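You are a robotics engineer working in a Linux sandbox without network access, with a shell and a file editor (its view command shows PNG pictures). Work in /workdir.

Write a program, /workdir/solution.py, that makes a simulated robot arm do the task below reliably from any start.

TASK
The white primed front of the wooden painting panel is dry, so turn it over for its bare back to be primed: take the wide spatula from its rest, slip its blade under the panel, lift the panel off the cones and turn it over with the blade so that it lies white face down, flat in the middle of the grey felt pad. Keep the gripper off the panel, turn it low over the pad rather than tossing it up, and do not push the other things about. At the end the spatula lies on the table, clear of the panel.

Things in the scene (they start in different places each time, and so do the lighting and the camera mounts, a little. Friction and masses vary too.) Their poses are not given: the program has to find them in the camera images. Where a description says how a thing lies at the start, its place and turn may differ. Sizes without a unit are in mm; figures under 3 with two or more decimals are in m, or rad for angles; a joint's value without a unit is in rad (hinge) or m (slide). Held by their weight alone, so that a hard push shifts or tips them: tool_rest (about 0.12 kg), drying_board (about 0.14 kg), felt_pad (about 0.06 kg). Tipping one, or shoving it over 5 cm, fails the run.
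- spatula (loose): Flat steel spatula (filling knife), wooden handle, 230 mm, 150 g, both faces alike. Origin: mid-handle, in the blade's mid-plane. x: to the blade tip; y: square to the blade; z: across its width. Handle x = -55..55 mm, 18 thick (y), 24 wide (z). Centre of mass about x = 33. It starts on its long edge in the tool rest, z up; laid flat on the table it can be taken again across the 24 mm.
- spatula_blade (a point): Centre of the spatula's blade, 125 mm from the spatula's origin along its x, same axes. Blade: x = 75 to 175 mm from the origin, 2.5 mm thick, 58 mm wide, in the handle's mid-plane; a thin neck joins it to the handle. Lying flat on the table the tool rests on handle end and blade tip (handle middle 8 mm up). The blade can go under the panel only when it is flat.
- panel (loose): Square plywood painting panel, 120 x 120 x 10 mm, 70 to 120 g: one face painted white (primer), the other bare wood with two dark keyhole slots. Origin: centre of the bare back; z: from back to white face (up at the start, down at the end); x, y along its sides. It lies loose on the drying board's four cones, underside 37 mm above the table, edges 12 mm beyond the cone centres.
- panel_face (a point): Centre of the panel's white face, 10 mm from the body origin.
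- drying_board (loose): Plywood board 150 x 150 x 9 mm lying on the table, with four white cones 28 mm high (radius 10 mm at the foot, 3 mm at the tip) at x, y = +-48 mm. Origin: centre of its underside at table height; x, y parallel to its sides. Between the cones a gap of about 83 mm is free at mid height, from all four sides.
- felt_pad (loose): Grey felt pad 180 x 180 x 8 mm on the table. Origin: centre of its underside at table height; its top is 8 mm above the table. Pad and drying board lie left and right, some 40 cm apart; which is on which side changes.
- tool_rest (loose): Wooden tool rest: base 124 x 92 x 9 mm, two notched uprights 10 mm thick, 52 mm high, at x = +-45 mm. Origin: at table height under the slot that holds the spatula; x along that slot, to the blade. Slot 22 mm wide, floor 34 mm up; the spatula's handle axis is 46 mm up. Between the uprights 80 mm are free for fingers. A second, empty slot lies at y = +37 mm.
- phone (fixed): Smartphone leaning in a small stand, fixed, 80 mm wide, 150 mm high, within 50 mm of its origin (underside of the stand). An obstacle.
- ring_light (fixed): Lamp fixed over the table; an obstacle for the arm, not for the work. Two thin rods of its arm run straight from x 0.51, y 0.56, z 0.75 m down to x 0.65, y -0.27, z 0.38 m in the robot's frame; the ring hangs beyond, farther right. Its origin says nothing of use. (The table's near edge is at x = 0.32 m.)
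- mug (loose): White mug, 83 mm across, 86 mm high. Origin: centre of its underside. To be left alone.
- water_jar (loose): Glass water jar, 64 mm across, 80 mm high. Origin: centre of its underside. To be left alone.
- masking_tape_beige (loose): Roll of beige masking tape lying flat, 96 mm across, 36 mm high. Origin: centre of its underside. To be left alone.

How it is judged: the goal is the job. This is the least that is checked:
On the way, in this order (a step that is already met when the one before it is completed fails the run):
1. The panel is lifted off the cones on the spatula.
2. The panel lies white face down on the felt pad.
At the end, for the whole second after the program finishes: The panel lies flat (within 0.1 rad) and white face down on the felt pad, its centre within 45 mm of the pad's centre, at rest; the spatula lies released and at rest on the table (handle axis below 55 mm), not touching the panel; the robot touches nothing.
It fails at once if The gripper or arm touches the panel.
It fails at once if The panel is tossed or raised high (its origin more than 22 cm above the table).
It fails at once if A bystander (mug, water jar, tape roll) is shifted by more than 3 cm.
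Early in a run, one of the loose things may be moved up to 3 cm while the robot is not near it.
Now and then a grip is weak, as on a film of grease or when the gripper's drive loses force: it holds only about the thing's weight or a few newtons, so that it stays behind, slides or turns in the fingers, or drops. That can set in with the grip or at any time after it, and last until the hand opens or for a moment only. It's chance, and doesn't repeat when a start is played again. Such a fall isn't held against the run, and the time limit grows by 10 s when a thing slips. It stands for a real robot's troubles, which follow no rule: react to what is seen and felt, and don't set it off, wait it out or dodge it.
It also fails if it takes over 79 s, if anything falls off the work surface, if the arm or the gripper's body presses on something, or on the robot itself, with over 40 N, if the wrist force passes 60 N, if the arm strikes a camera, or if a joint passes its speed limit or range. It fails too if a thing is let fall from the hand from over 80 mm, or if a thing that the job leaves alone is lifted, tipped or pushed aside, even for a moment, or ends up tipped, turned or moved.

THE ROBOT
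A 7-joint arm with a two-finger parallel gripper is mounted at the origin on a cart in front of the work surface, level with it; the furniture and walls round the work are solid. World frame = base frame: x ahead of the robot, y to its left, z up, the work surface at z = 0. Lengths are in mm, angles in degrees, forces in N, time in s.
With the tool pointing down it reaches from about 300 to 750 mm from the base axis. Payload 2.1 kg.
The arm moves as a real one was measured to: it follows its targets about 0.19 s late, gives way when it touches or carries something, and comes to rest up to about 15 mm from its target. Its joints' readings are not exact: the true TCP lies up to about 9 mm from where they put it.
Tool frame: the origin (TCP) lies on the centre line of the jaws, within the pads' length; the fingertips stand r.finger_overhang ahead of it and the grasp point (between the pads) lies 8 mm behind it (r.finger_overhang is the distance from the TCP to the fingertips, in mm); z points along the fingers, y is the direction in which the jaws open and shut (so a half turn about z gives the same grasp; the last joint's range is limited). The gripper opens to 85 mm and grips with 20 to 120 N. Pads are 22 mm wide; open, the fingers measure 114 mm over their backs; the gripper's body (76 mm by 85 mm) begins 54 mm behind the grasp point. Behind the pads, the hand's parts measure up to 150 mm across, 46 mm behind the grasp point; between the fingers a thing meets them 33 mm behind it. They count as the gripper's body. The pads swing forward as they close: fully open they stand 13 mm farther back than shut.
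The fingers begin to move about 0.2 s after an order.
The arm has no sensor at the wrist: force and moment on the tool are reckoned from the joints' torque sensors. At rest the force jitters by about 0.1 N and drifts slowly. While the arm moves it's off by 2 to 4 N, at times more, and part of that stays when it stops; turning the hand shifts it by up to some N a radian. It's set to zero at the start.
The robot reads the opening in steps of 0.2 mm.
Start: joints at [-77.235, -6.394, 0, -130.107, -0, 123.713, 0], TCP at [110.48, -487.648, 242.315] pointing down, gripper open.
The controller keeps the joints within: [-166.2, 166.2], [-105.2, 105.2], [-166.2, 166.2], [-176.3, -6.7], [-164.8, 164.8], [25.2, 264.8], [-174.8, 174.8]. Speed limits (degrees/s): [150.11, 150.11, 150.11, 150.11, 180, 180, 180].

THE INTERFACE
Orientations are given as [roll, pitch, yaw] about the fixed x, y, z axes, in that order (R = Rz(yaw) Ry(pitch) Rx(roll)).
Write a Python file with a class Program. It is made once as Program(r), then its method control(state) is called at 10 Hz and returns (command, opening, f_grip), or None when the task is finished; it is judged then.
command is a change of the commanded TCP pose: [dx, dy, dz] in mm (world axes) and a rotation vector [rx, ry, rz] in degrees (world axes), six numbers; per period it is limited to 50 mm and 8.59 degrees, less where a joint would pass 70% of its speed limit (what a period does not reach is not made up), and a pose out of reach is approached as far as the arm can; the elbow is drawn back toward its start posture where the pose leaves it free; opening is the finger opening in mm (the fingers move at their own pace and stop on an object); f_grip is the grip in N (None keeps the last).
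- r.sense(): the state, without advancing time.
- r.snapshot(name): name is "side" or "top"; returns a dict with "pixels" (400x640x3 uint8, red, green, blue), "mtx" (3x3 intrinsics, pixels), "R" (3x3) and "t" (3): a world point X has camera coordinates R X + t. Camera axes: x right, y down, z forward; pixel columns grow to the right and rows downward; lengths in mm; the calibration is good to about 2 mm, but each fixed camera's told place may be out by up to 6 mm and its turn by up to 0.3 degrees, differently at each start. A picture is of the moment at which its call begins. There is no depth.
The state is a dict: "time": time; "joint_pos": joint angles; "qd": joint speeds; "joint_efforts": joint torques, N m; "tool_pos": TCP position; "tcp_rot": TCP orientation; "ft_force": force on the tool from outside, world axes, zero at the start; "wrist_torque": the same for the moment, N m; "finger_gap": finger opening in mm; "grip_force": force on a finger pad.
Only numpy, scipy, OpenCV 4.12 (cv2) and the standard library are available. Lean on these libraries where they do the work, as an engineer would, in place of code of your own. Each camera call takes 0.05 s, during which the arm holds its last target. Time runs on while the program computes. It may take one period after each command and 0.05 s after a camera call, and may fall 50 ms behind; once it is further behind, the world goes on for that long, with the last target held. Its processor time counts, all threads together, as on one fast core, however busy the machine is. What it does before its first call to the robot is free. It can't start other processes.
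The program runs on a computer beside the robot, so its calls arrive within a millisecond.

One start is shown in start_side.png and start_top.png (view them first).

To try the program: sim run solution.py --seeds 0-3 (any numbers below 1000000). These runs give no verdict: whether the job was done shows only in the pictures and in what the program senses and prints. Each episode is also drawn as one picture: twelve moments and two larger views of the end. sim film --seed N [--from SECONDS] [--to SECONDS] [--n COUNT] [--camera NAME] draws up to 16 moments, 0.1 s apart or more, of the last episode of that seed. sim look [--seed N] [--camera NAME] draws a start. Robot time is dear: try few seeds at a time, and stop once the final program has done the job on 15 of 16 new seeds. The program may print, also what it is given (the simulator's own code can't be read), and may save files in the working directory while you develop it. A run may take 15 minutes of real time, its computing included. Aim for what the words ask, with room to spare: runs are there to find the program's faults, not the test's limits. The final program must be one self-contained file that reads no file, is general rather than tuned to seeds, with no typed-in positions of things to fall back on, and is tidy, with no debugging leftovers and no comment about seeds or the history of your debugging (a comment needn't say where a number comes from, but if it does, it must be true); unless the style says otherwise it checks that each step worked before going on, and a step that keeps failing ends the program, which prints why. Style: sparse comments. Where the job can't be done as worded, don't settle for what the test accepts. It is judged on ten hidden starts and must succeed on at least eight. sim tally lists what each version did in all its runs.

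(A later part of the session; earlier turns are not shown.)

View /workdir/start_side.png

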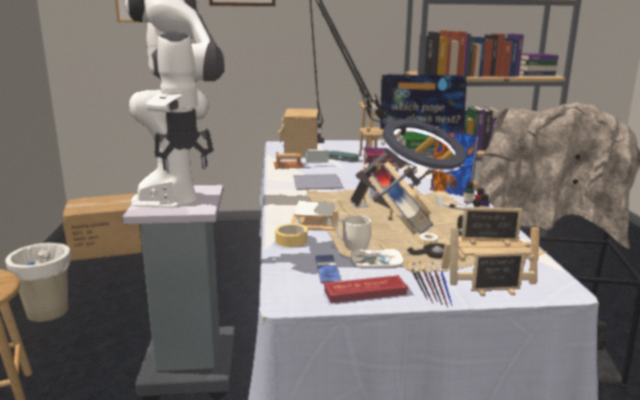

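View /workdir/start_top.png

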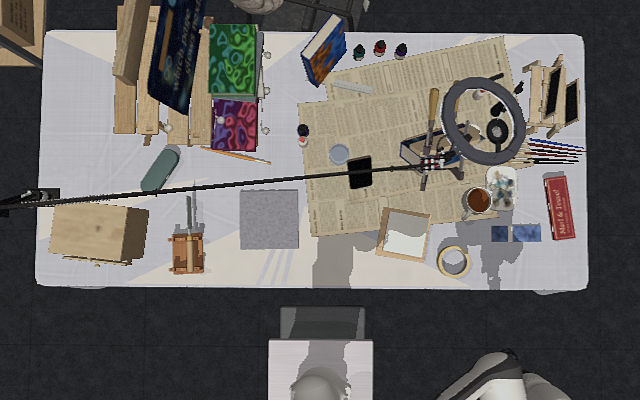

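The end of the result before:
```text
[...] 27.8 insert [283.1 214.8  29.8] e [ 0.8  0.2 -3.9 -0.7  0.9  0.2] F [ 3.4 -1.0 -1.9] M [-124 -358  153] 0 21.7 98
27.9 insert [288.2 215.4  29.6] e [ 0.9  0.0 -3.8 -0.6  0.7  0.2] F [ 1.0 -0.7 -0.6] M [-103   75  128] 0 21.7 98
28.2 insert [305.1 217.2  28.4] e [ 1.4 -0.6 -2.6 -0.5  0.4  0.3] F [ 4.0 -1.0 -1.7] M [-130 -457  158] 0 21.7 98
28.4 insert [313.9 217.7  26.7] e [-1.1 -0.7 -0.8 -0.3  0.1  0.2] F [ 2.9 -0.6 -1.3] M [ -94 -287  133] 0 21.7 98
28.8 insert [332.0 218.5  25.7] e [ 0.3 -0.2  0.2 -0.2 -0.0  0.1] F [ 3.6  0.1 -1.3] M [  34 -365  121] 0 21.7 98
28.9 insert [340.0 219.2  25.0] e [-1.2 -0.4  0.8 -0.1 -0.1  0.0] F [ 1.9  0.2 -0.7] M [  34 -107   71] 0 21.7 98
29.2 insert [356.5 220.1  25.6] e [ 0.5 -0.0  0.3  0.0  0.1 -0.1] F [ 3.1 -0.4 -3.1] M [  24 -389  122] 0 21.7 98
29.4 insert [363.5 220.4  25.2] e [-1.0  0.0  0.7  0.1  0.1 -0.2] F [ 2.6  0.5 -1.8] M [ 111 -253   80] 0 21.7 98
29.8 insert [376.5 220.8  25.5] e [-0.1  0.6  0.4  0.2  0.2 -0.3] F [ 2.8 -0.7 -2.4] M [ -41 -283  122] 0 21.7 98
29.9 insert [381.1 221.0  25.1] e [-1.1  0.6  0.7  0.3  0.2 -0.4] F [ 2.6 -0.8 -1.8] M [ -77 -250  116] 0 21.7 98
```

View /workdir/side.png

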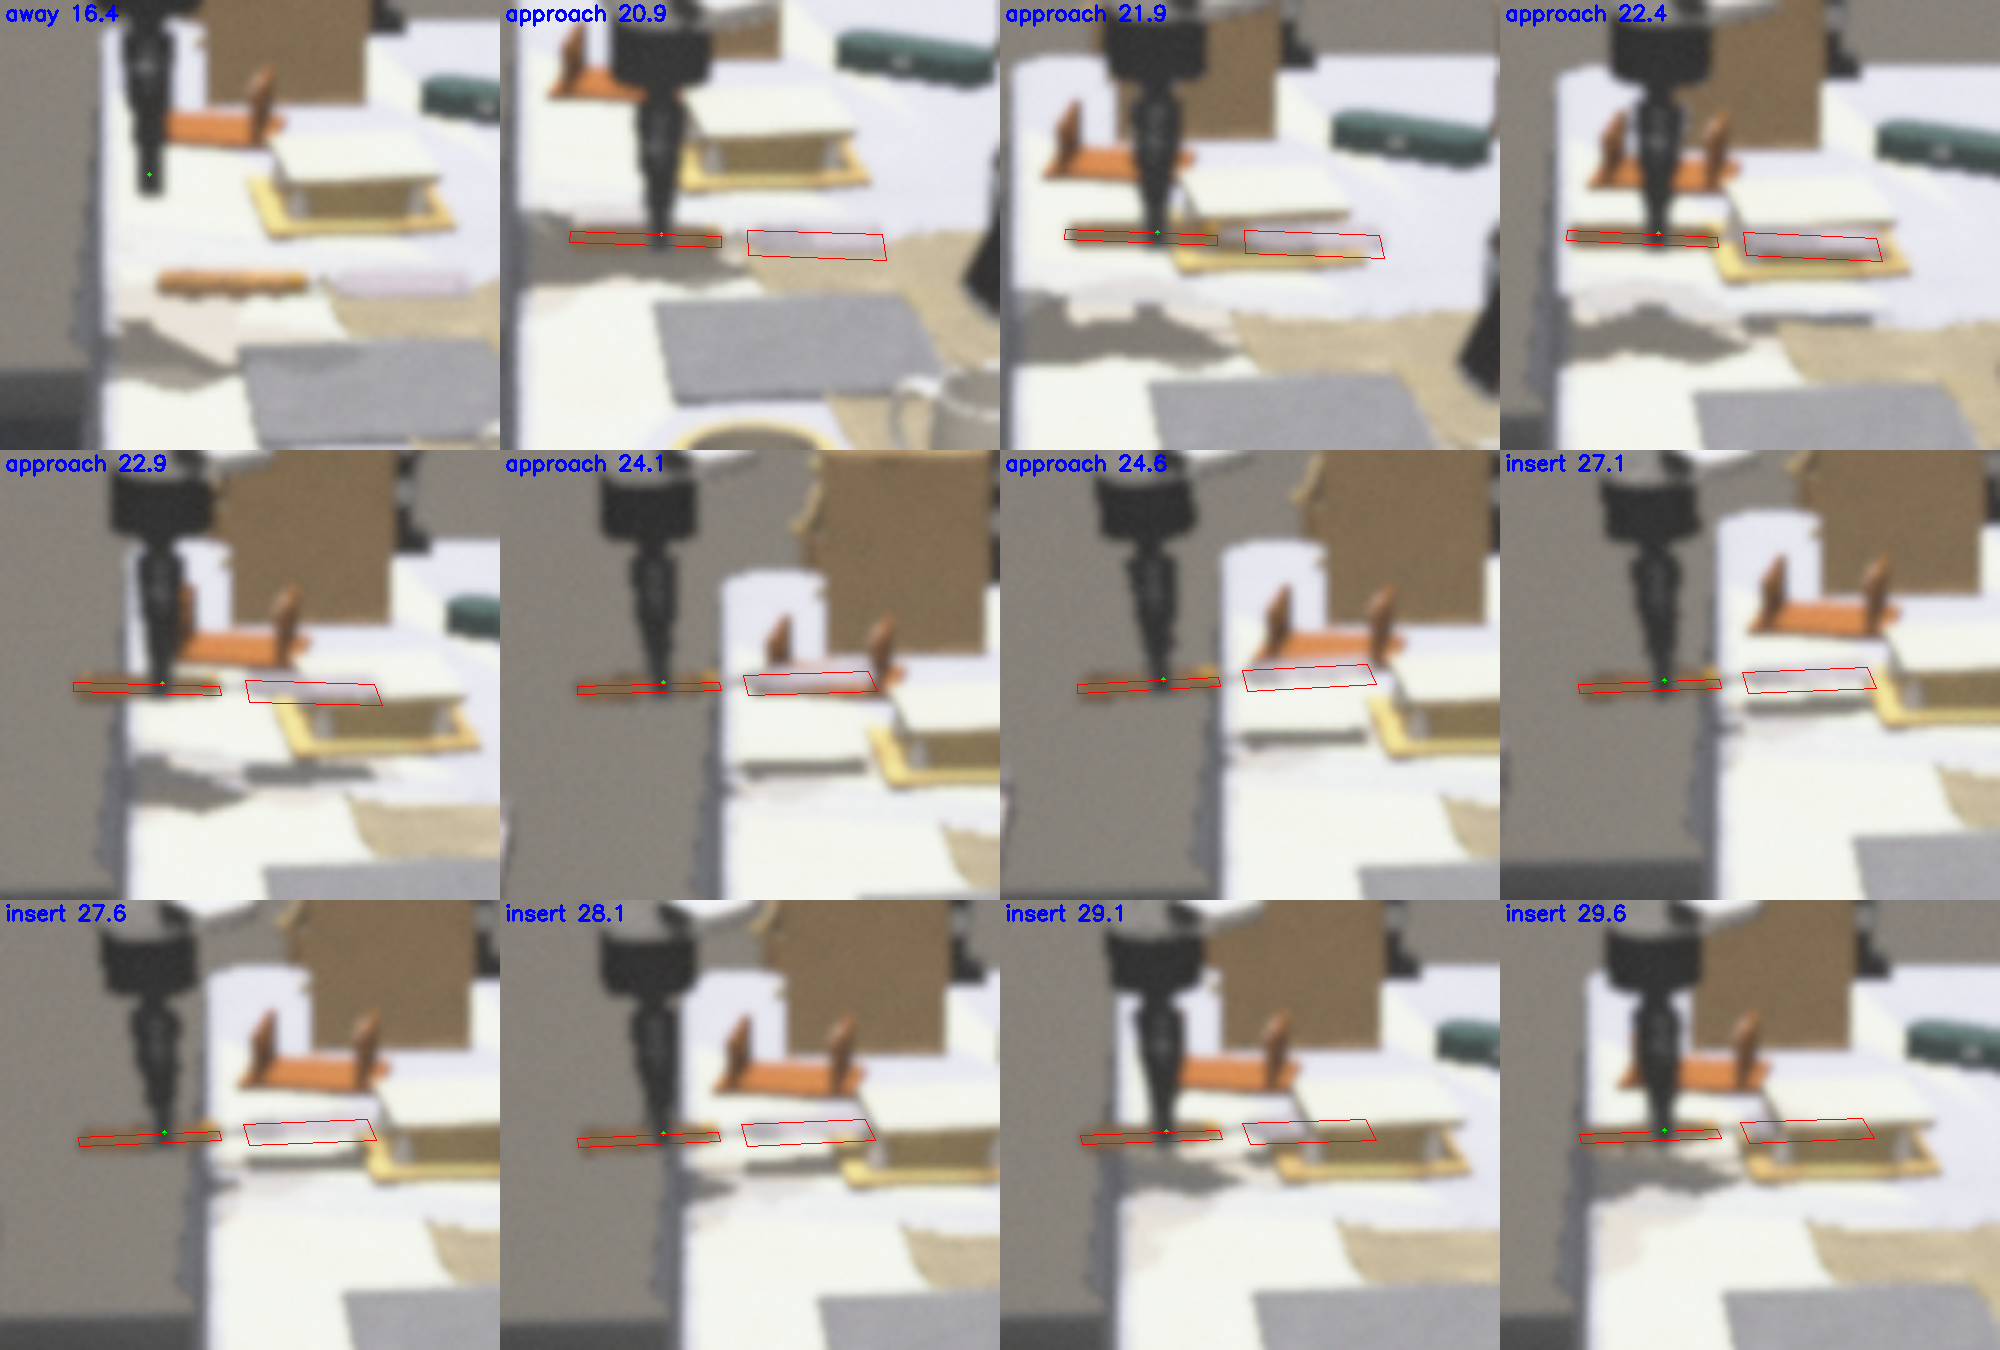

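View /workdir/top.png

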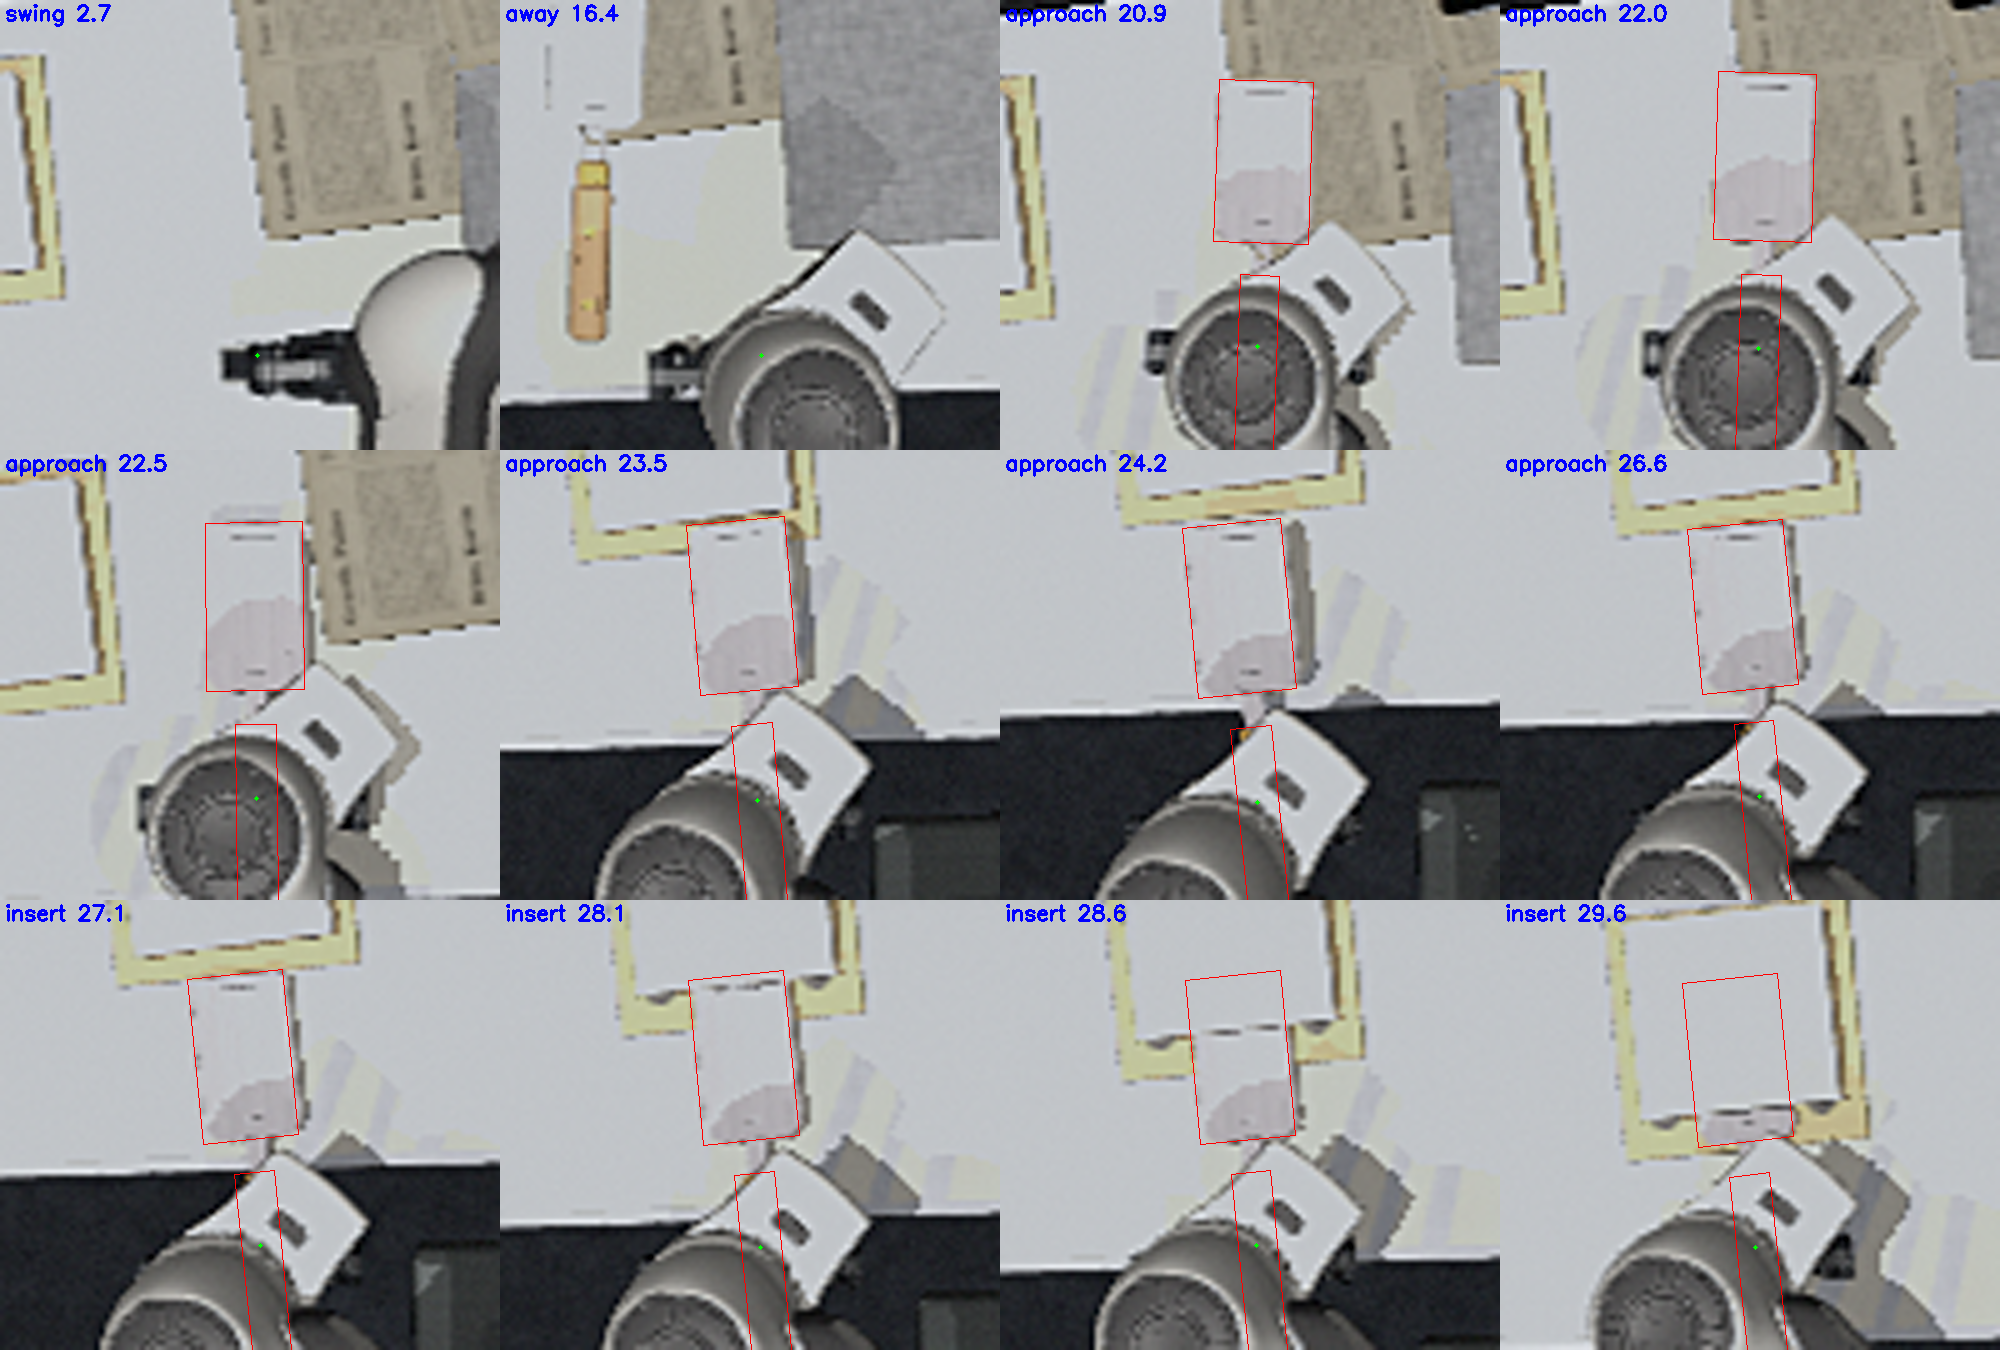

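```bash
cd /workdir; cat > mom.py <<'E'
import pickle,sys,numpy as np,cv2
from scipy.spatial.transform import Rotation as Rot
np.set_printoptions(precision=1,suppress=True,linewidth=200)
def plot(t,rows,fn,tags=None,W=1800,H=260):
    out=[]
    for name,Y,lo,hi in rows:
        im=np.full((H,W,3),255,'u1');Y=np.array(Y).reshape(len(t),-1)
        X=((t-t[0])/(t[-1]-t[0])*(W-1))
        for v in np.linspace(lo,hi,9):
            y=int((hi-v)/(hi-lo)*(H-1));cv2.line(im,(0,y),(W,y),(220,220,220));cv2.putText(im,'%g'%v,(0,y+4),0,.4,(0,0,0))
        if tags:
            for i in range(1,len(t)):
                if tags[i]!=tags[i-1]: cv2.line(im,(int(X[i]),0),(int(X[i]),H),(180,180,180));cv2.putText(im,'%s %.0f'%(tags[i],t[i]),(int(X[i]),24),0,.4,(0,0,0))
        for j in range(Y.shape[1]): cv2.polylines(im,[np.c_[X,(hi-Y[:,j])/(hi-lo)*(H-1)].astype('i4')],False,[(0,0,255),(0,150,0),(255,0,0)][j],1,cv2.LINE_AA)
        cv2.putText(im,name,(60,12),0,.5,(0,0,0));out.append(im)
    cv2.imwrite(fn,np.vstack(out))
if __name__=='__main__':
  rows=[]
  log=pickle.load(open(sys.argv[1],'rb'))[0]
  t=np.array([s['time'] for s in log]);R=Rot.from_euler('xyz',[s['tcp_rot'] for s in log],degrees=True)
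  F=np.array([s['ft_force'] for s in log]);M=np.array([s['wrist_torque'] for s in log])*1000
  f,m=R.inv().apply(F),R.inv().apply(M)
  df,dm=np.diff(f,axis=0),np.diff(m,axis=0);ok=np.abs(df).max(1)<2
  print(np.linalg.lstsq(df[ok],dm[ok],rcond=None)[0])
  L=float(sys.argv[2]) if len(sys.argv)>2 else 162
  mt=m-np.cross([0,0,L],f)
  rows=[('F',F,-6,6),('m tcp',mt,-400,400),('tau567',np.array([s['joint_efforts'][4:] for s in log]),-2,4)]
  if 'err' in log[0]: e=np.array([s['err'] for s in log]);rows+=[('e',e[:,:3],-8,8),('er',e[:,3:],-2,2)]
  plot(t,rows,'a.png',[s['tag'] for s in log])
E
python3 mom.py data/exp1.pkl; mv a.png b.png; python3 mom.py data/r4.pkl
```

View /workdir/a.png

View /workdir/b.png

```text
[[ 12.2 -17.4 -68.1]
 [ 11.8  -6.3  -6.5]
 [ 68.7  12.5   0.7]]
[[  -1.4  147.5  -23.5]
 [-152.4    0.2  -35.7]
 [  26.5   41.1    1.3]]
```

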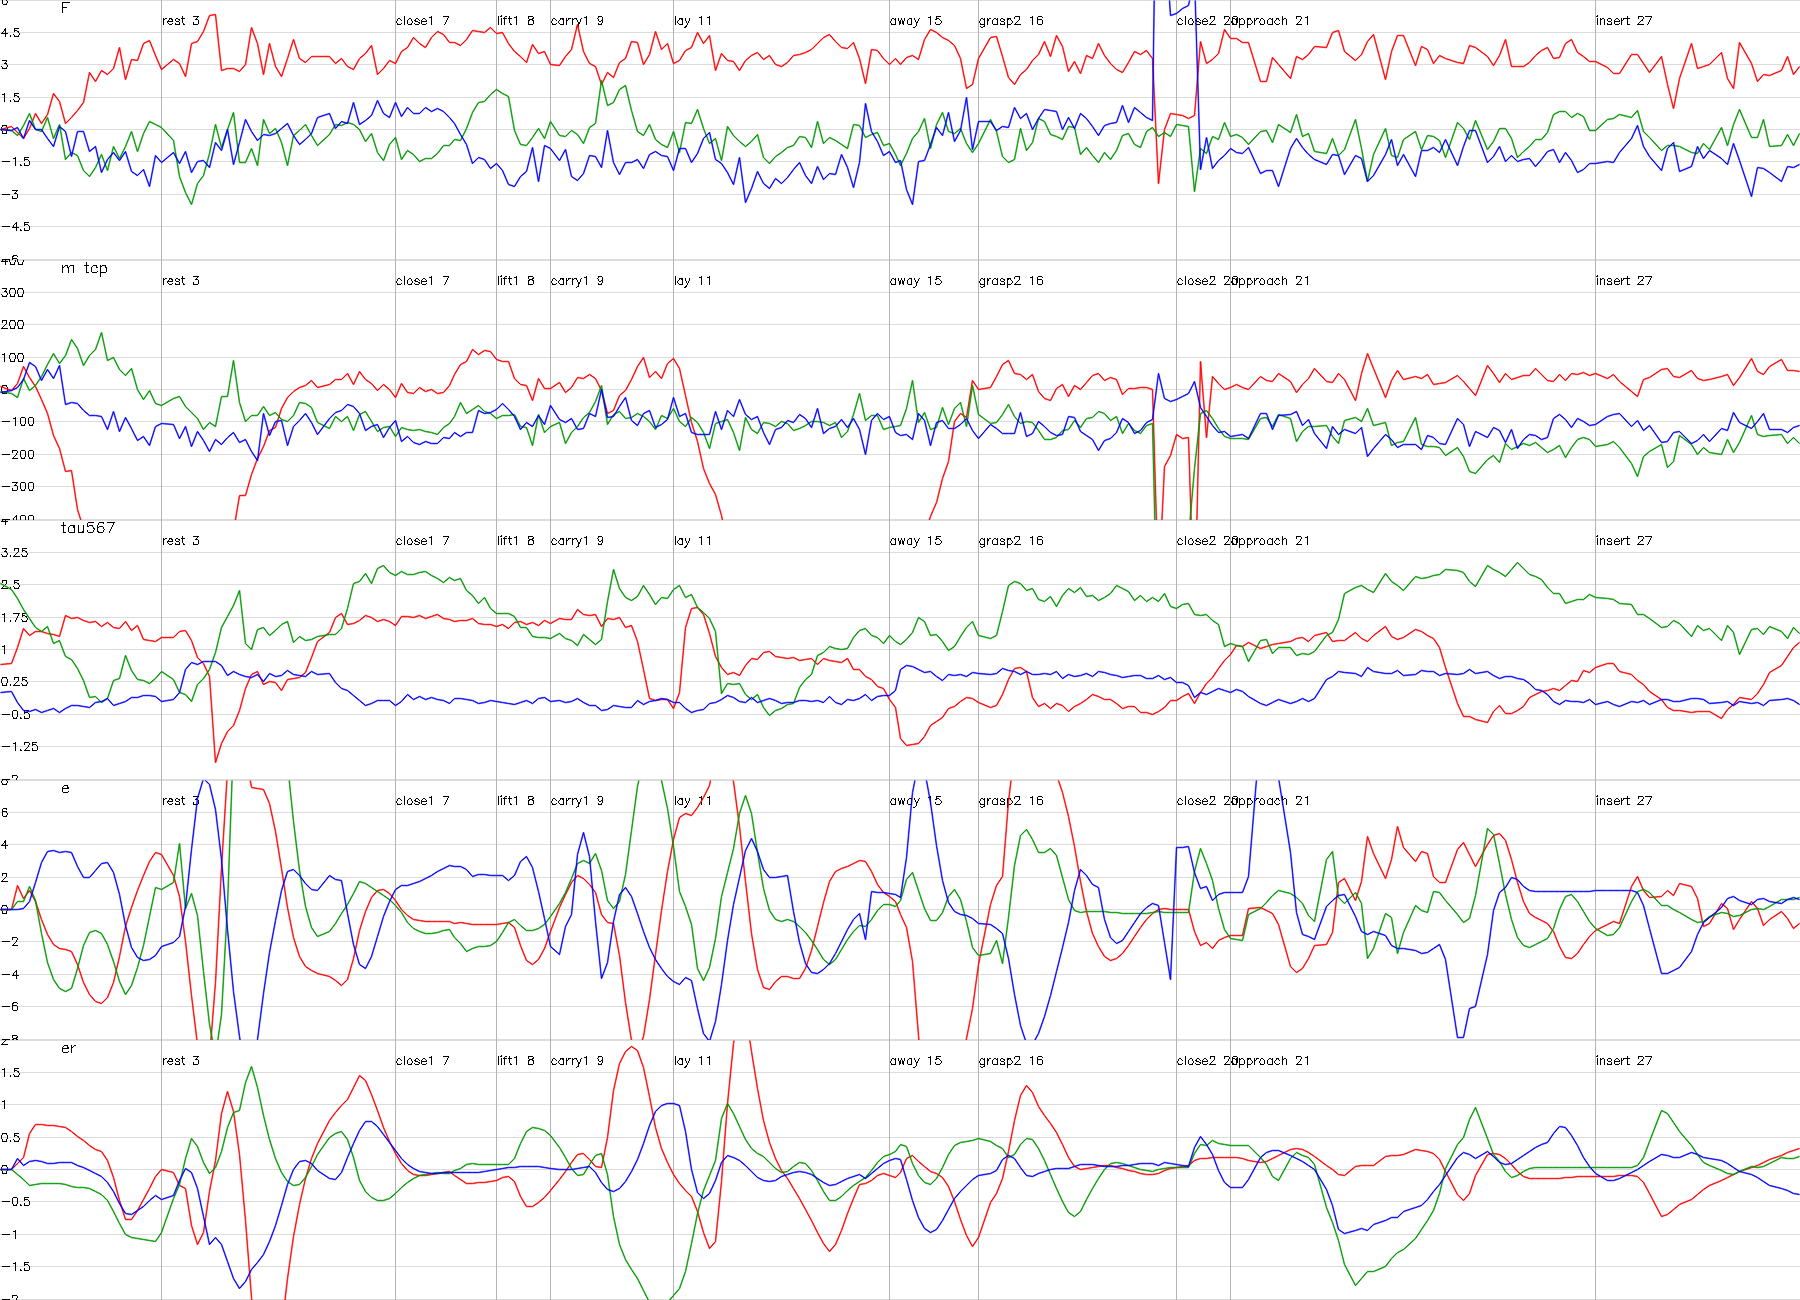

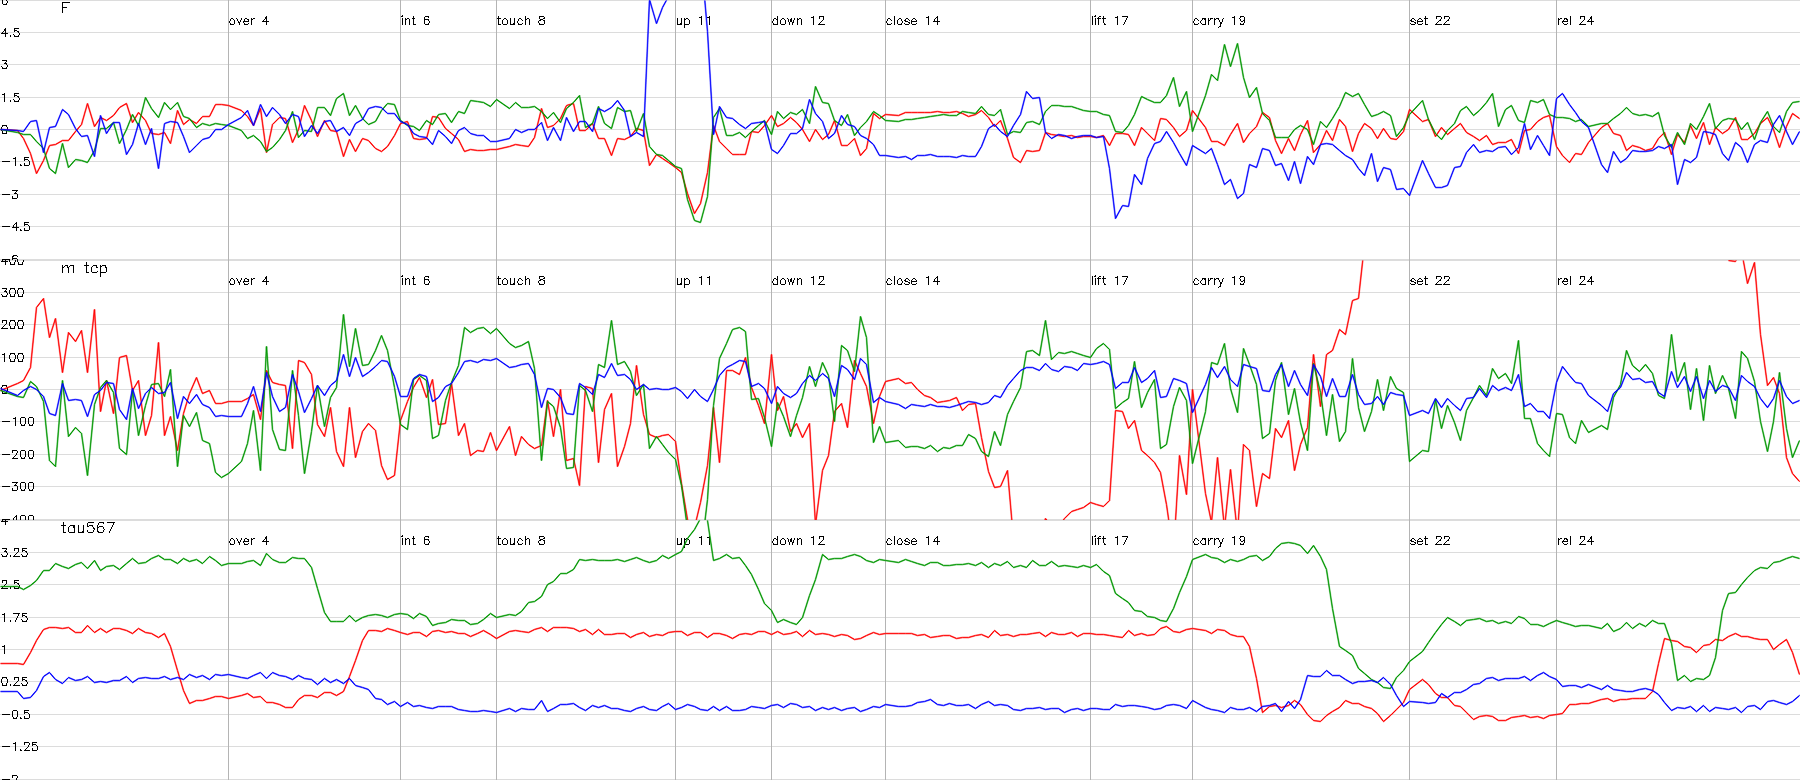

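```bash
cd /workdir; cat > mom2.py <<'E'
from mom import *
def clean(log,tool=True,tmax=8):
  t=np.array([s['time'] for s in log]);R=Rot.from_euler('xyz',[s['tcp_rot'] for s in log],degrees=True)
  F=np.array([s['ft_force'] for s in log]);M=np.array([s['wrist_torque'] for s in log])*1000
  f,m=(R.inv().apply(F),R.inv().apply(M)) if tool else (F,M)
  g=R.inv().apply([0,0,-1]) if tool else R.apply([0,0,1])
  df,dm,dg=np.diff(f,axis=0),np.diff(m,axis=0),np.diff(g,axis=0)
  A=np.stack([np.cross(e,df) for e in np.eye(3)]+[np.cross(e,dg if tool else [0,0,1.]+0*dg) if tool else np.cross(dg,[0,0,-1])*e[2] for e in np.eye(3)],-1)
  w=np.ones(len(df))*(t[1:]<tmax)
  for i in range(8):
    x=np.linalg.lstsq((A*w[:,None,None]).reshape(-1,6),(dm*w[:,None]).ravel(),rcond=None)[0]
    res=np.linalg.norm(A@x-dm,axis=1);w=(t[1:]<tmax)/np.sqrt(1+(res/20)**2)
  print(tool,x,np.median(res))
  return t,m-np.cross(x[:3],f)-(np.cross(x[3:],g) if tool else x[5]*np.cross(g,[0,0,-1]))
if __name__=='__main__':
  ims=[]
  for fn in sys.argv[1:]:
    log=pickle.load(open(fn,'rb'))[0]
    clean(log,False,99);t,m=clean(log,True,99)
    plot(t,[(fn,m-m[0],-240,240)],'a.png',[s['tag'] for s in log],H=400);ims.append(cv2.imread('a.png'))
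  cv2.imwrite('a.png',np.vstack(ims))
E
python3 mom2.py data/exp1.pkl data/r4.pkl
```

View /workdir/a.png

```text
False [ -14.9  -68.1   41.9    0.     0.  1229.2] 27.434303990280355
True [  -8.    73.3  -36.    49.9   43.3 1272.4] 22.593428304564178
False [ -41.2  -22.8 -147.4    0.     0.  1482.1] 30.513256731630122
True [ -43.1   31.8  148.3  111.1   83.2 1282.7] 22.45543011768543
```

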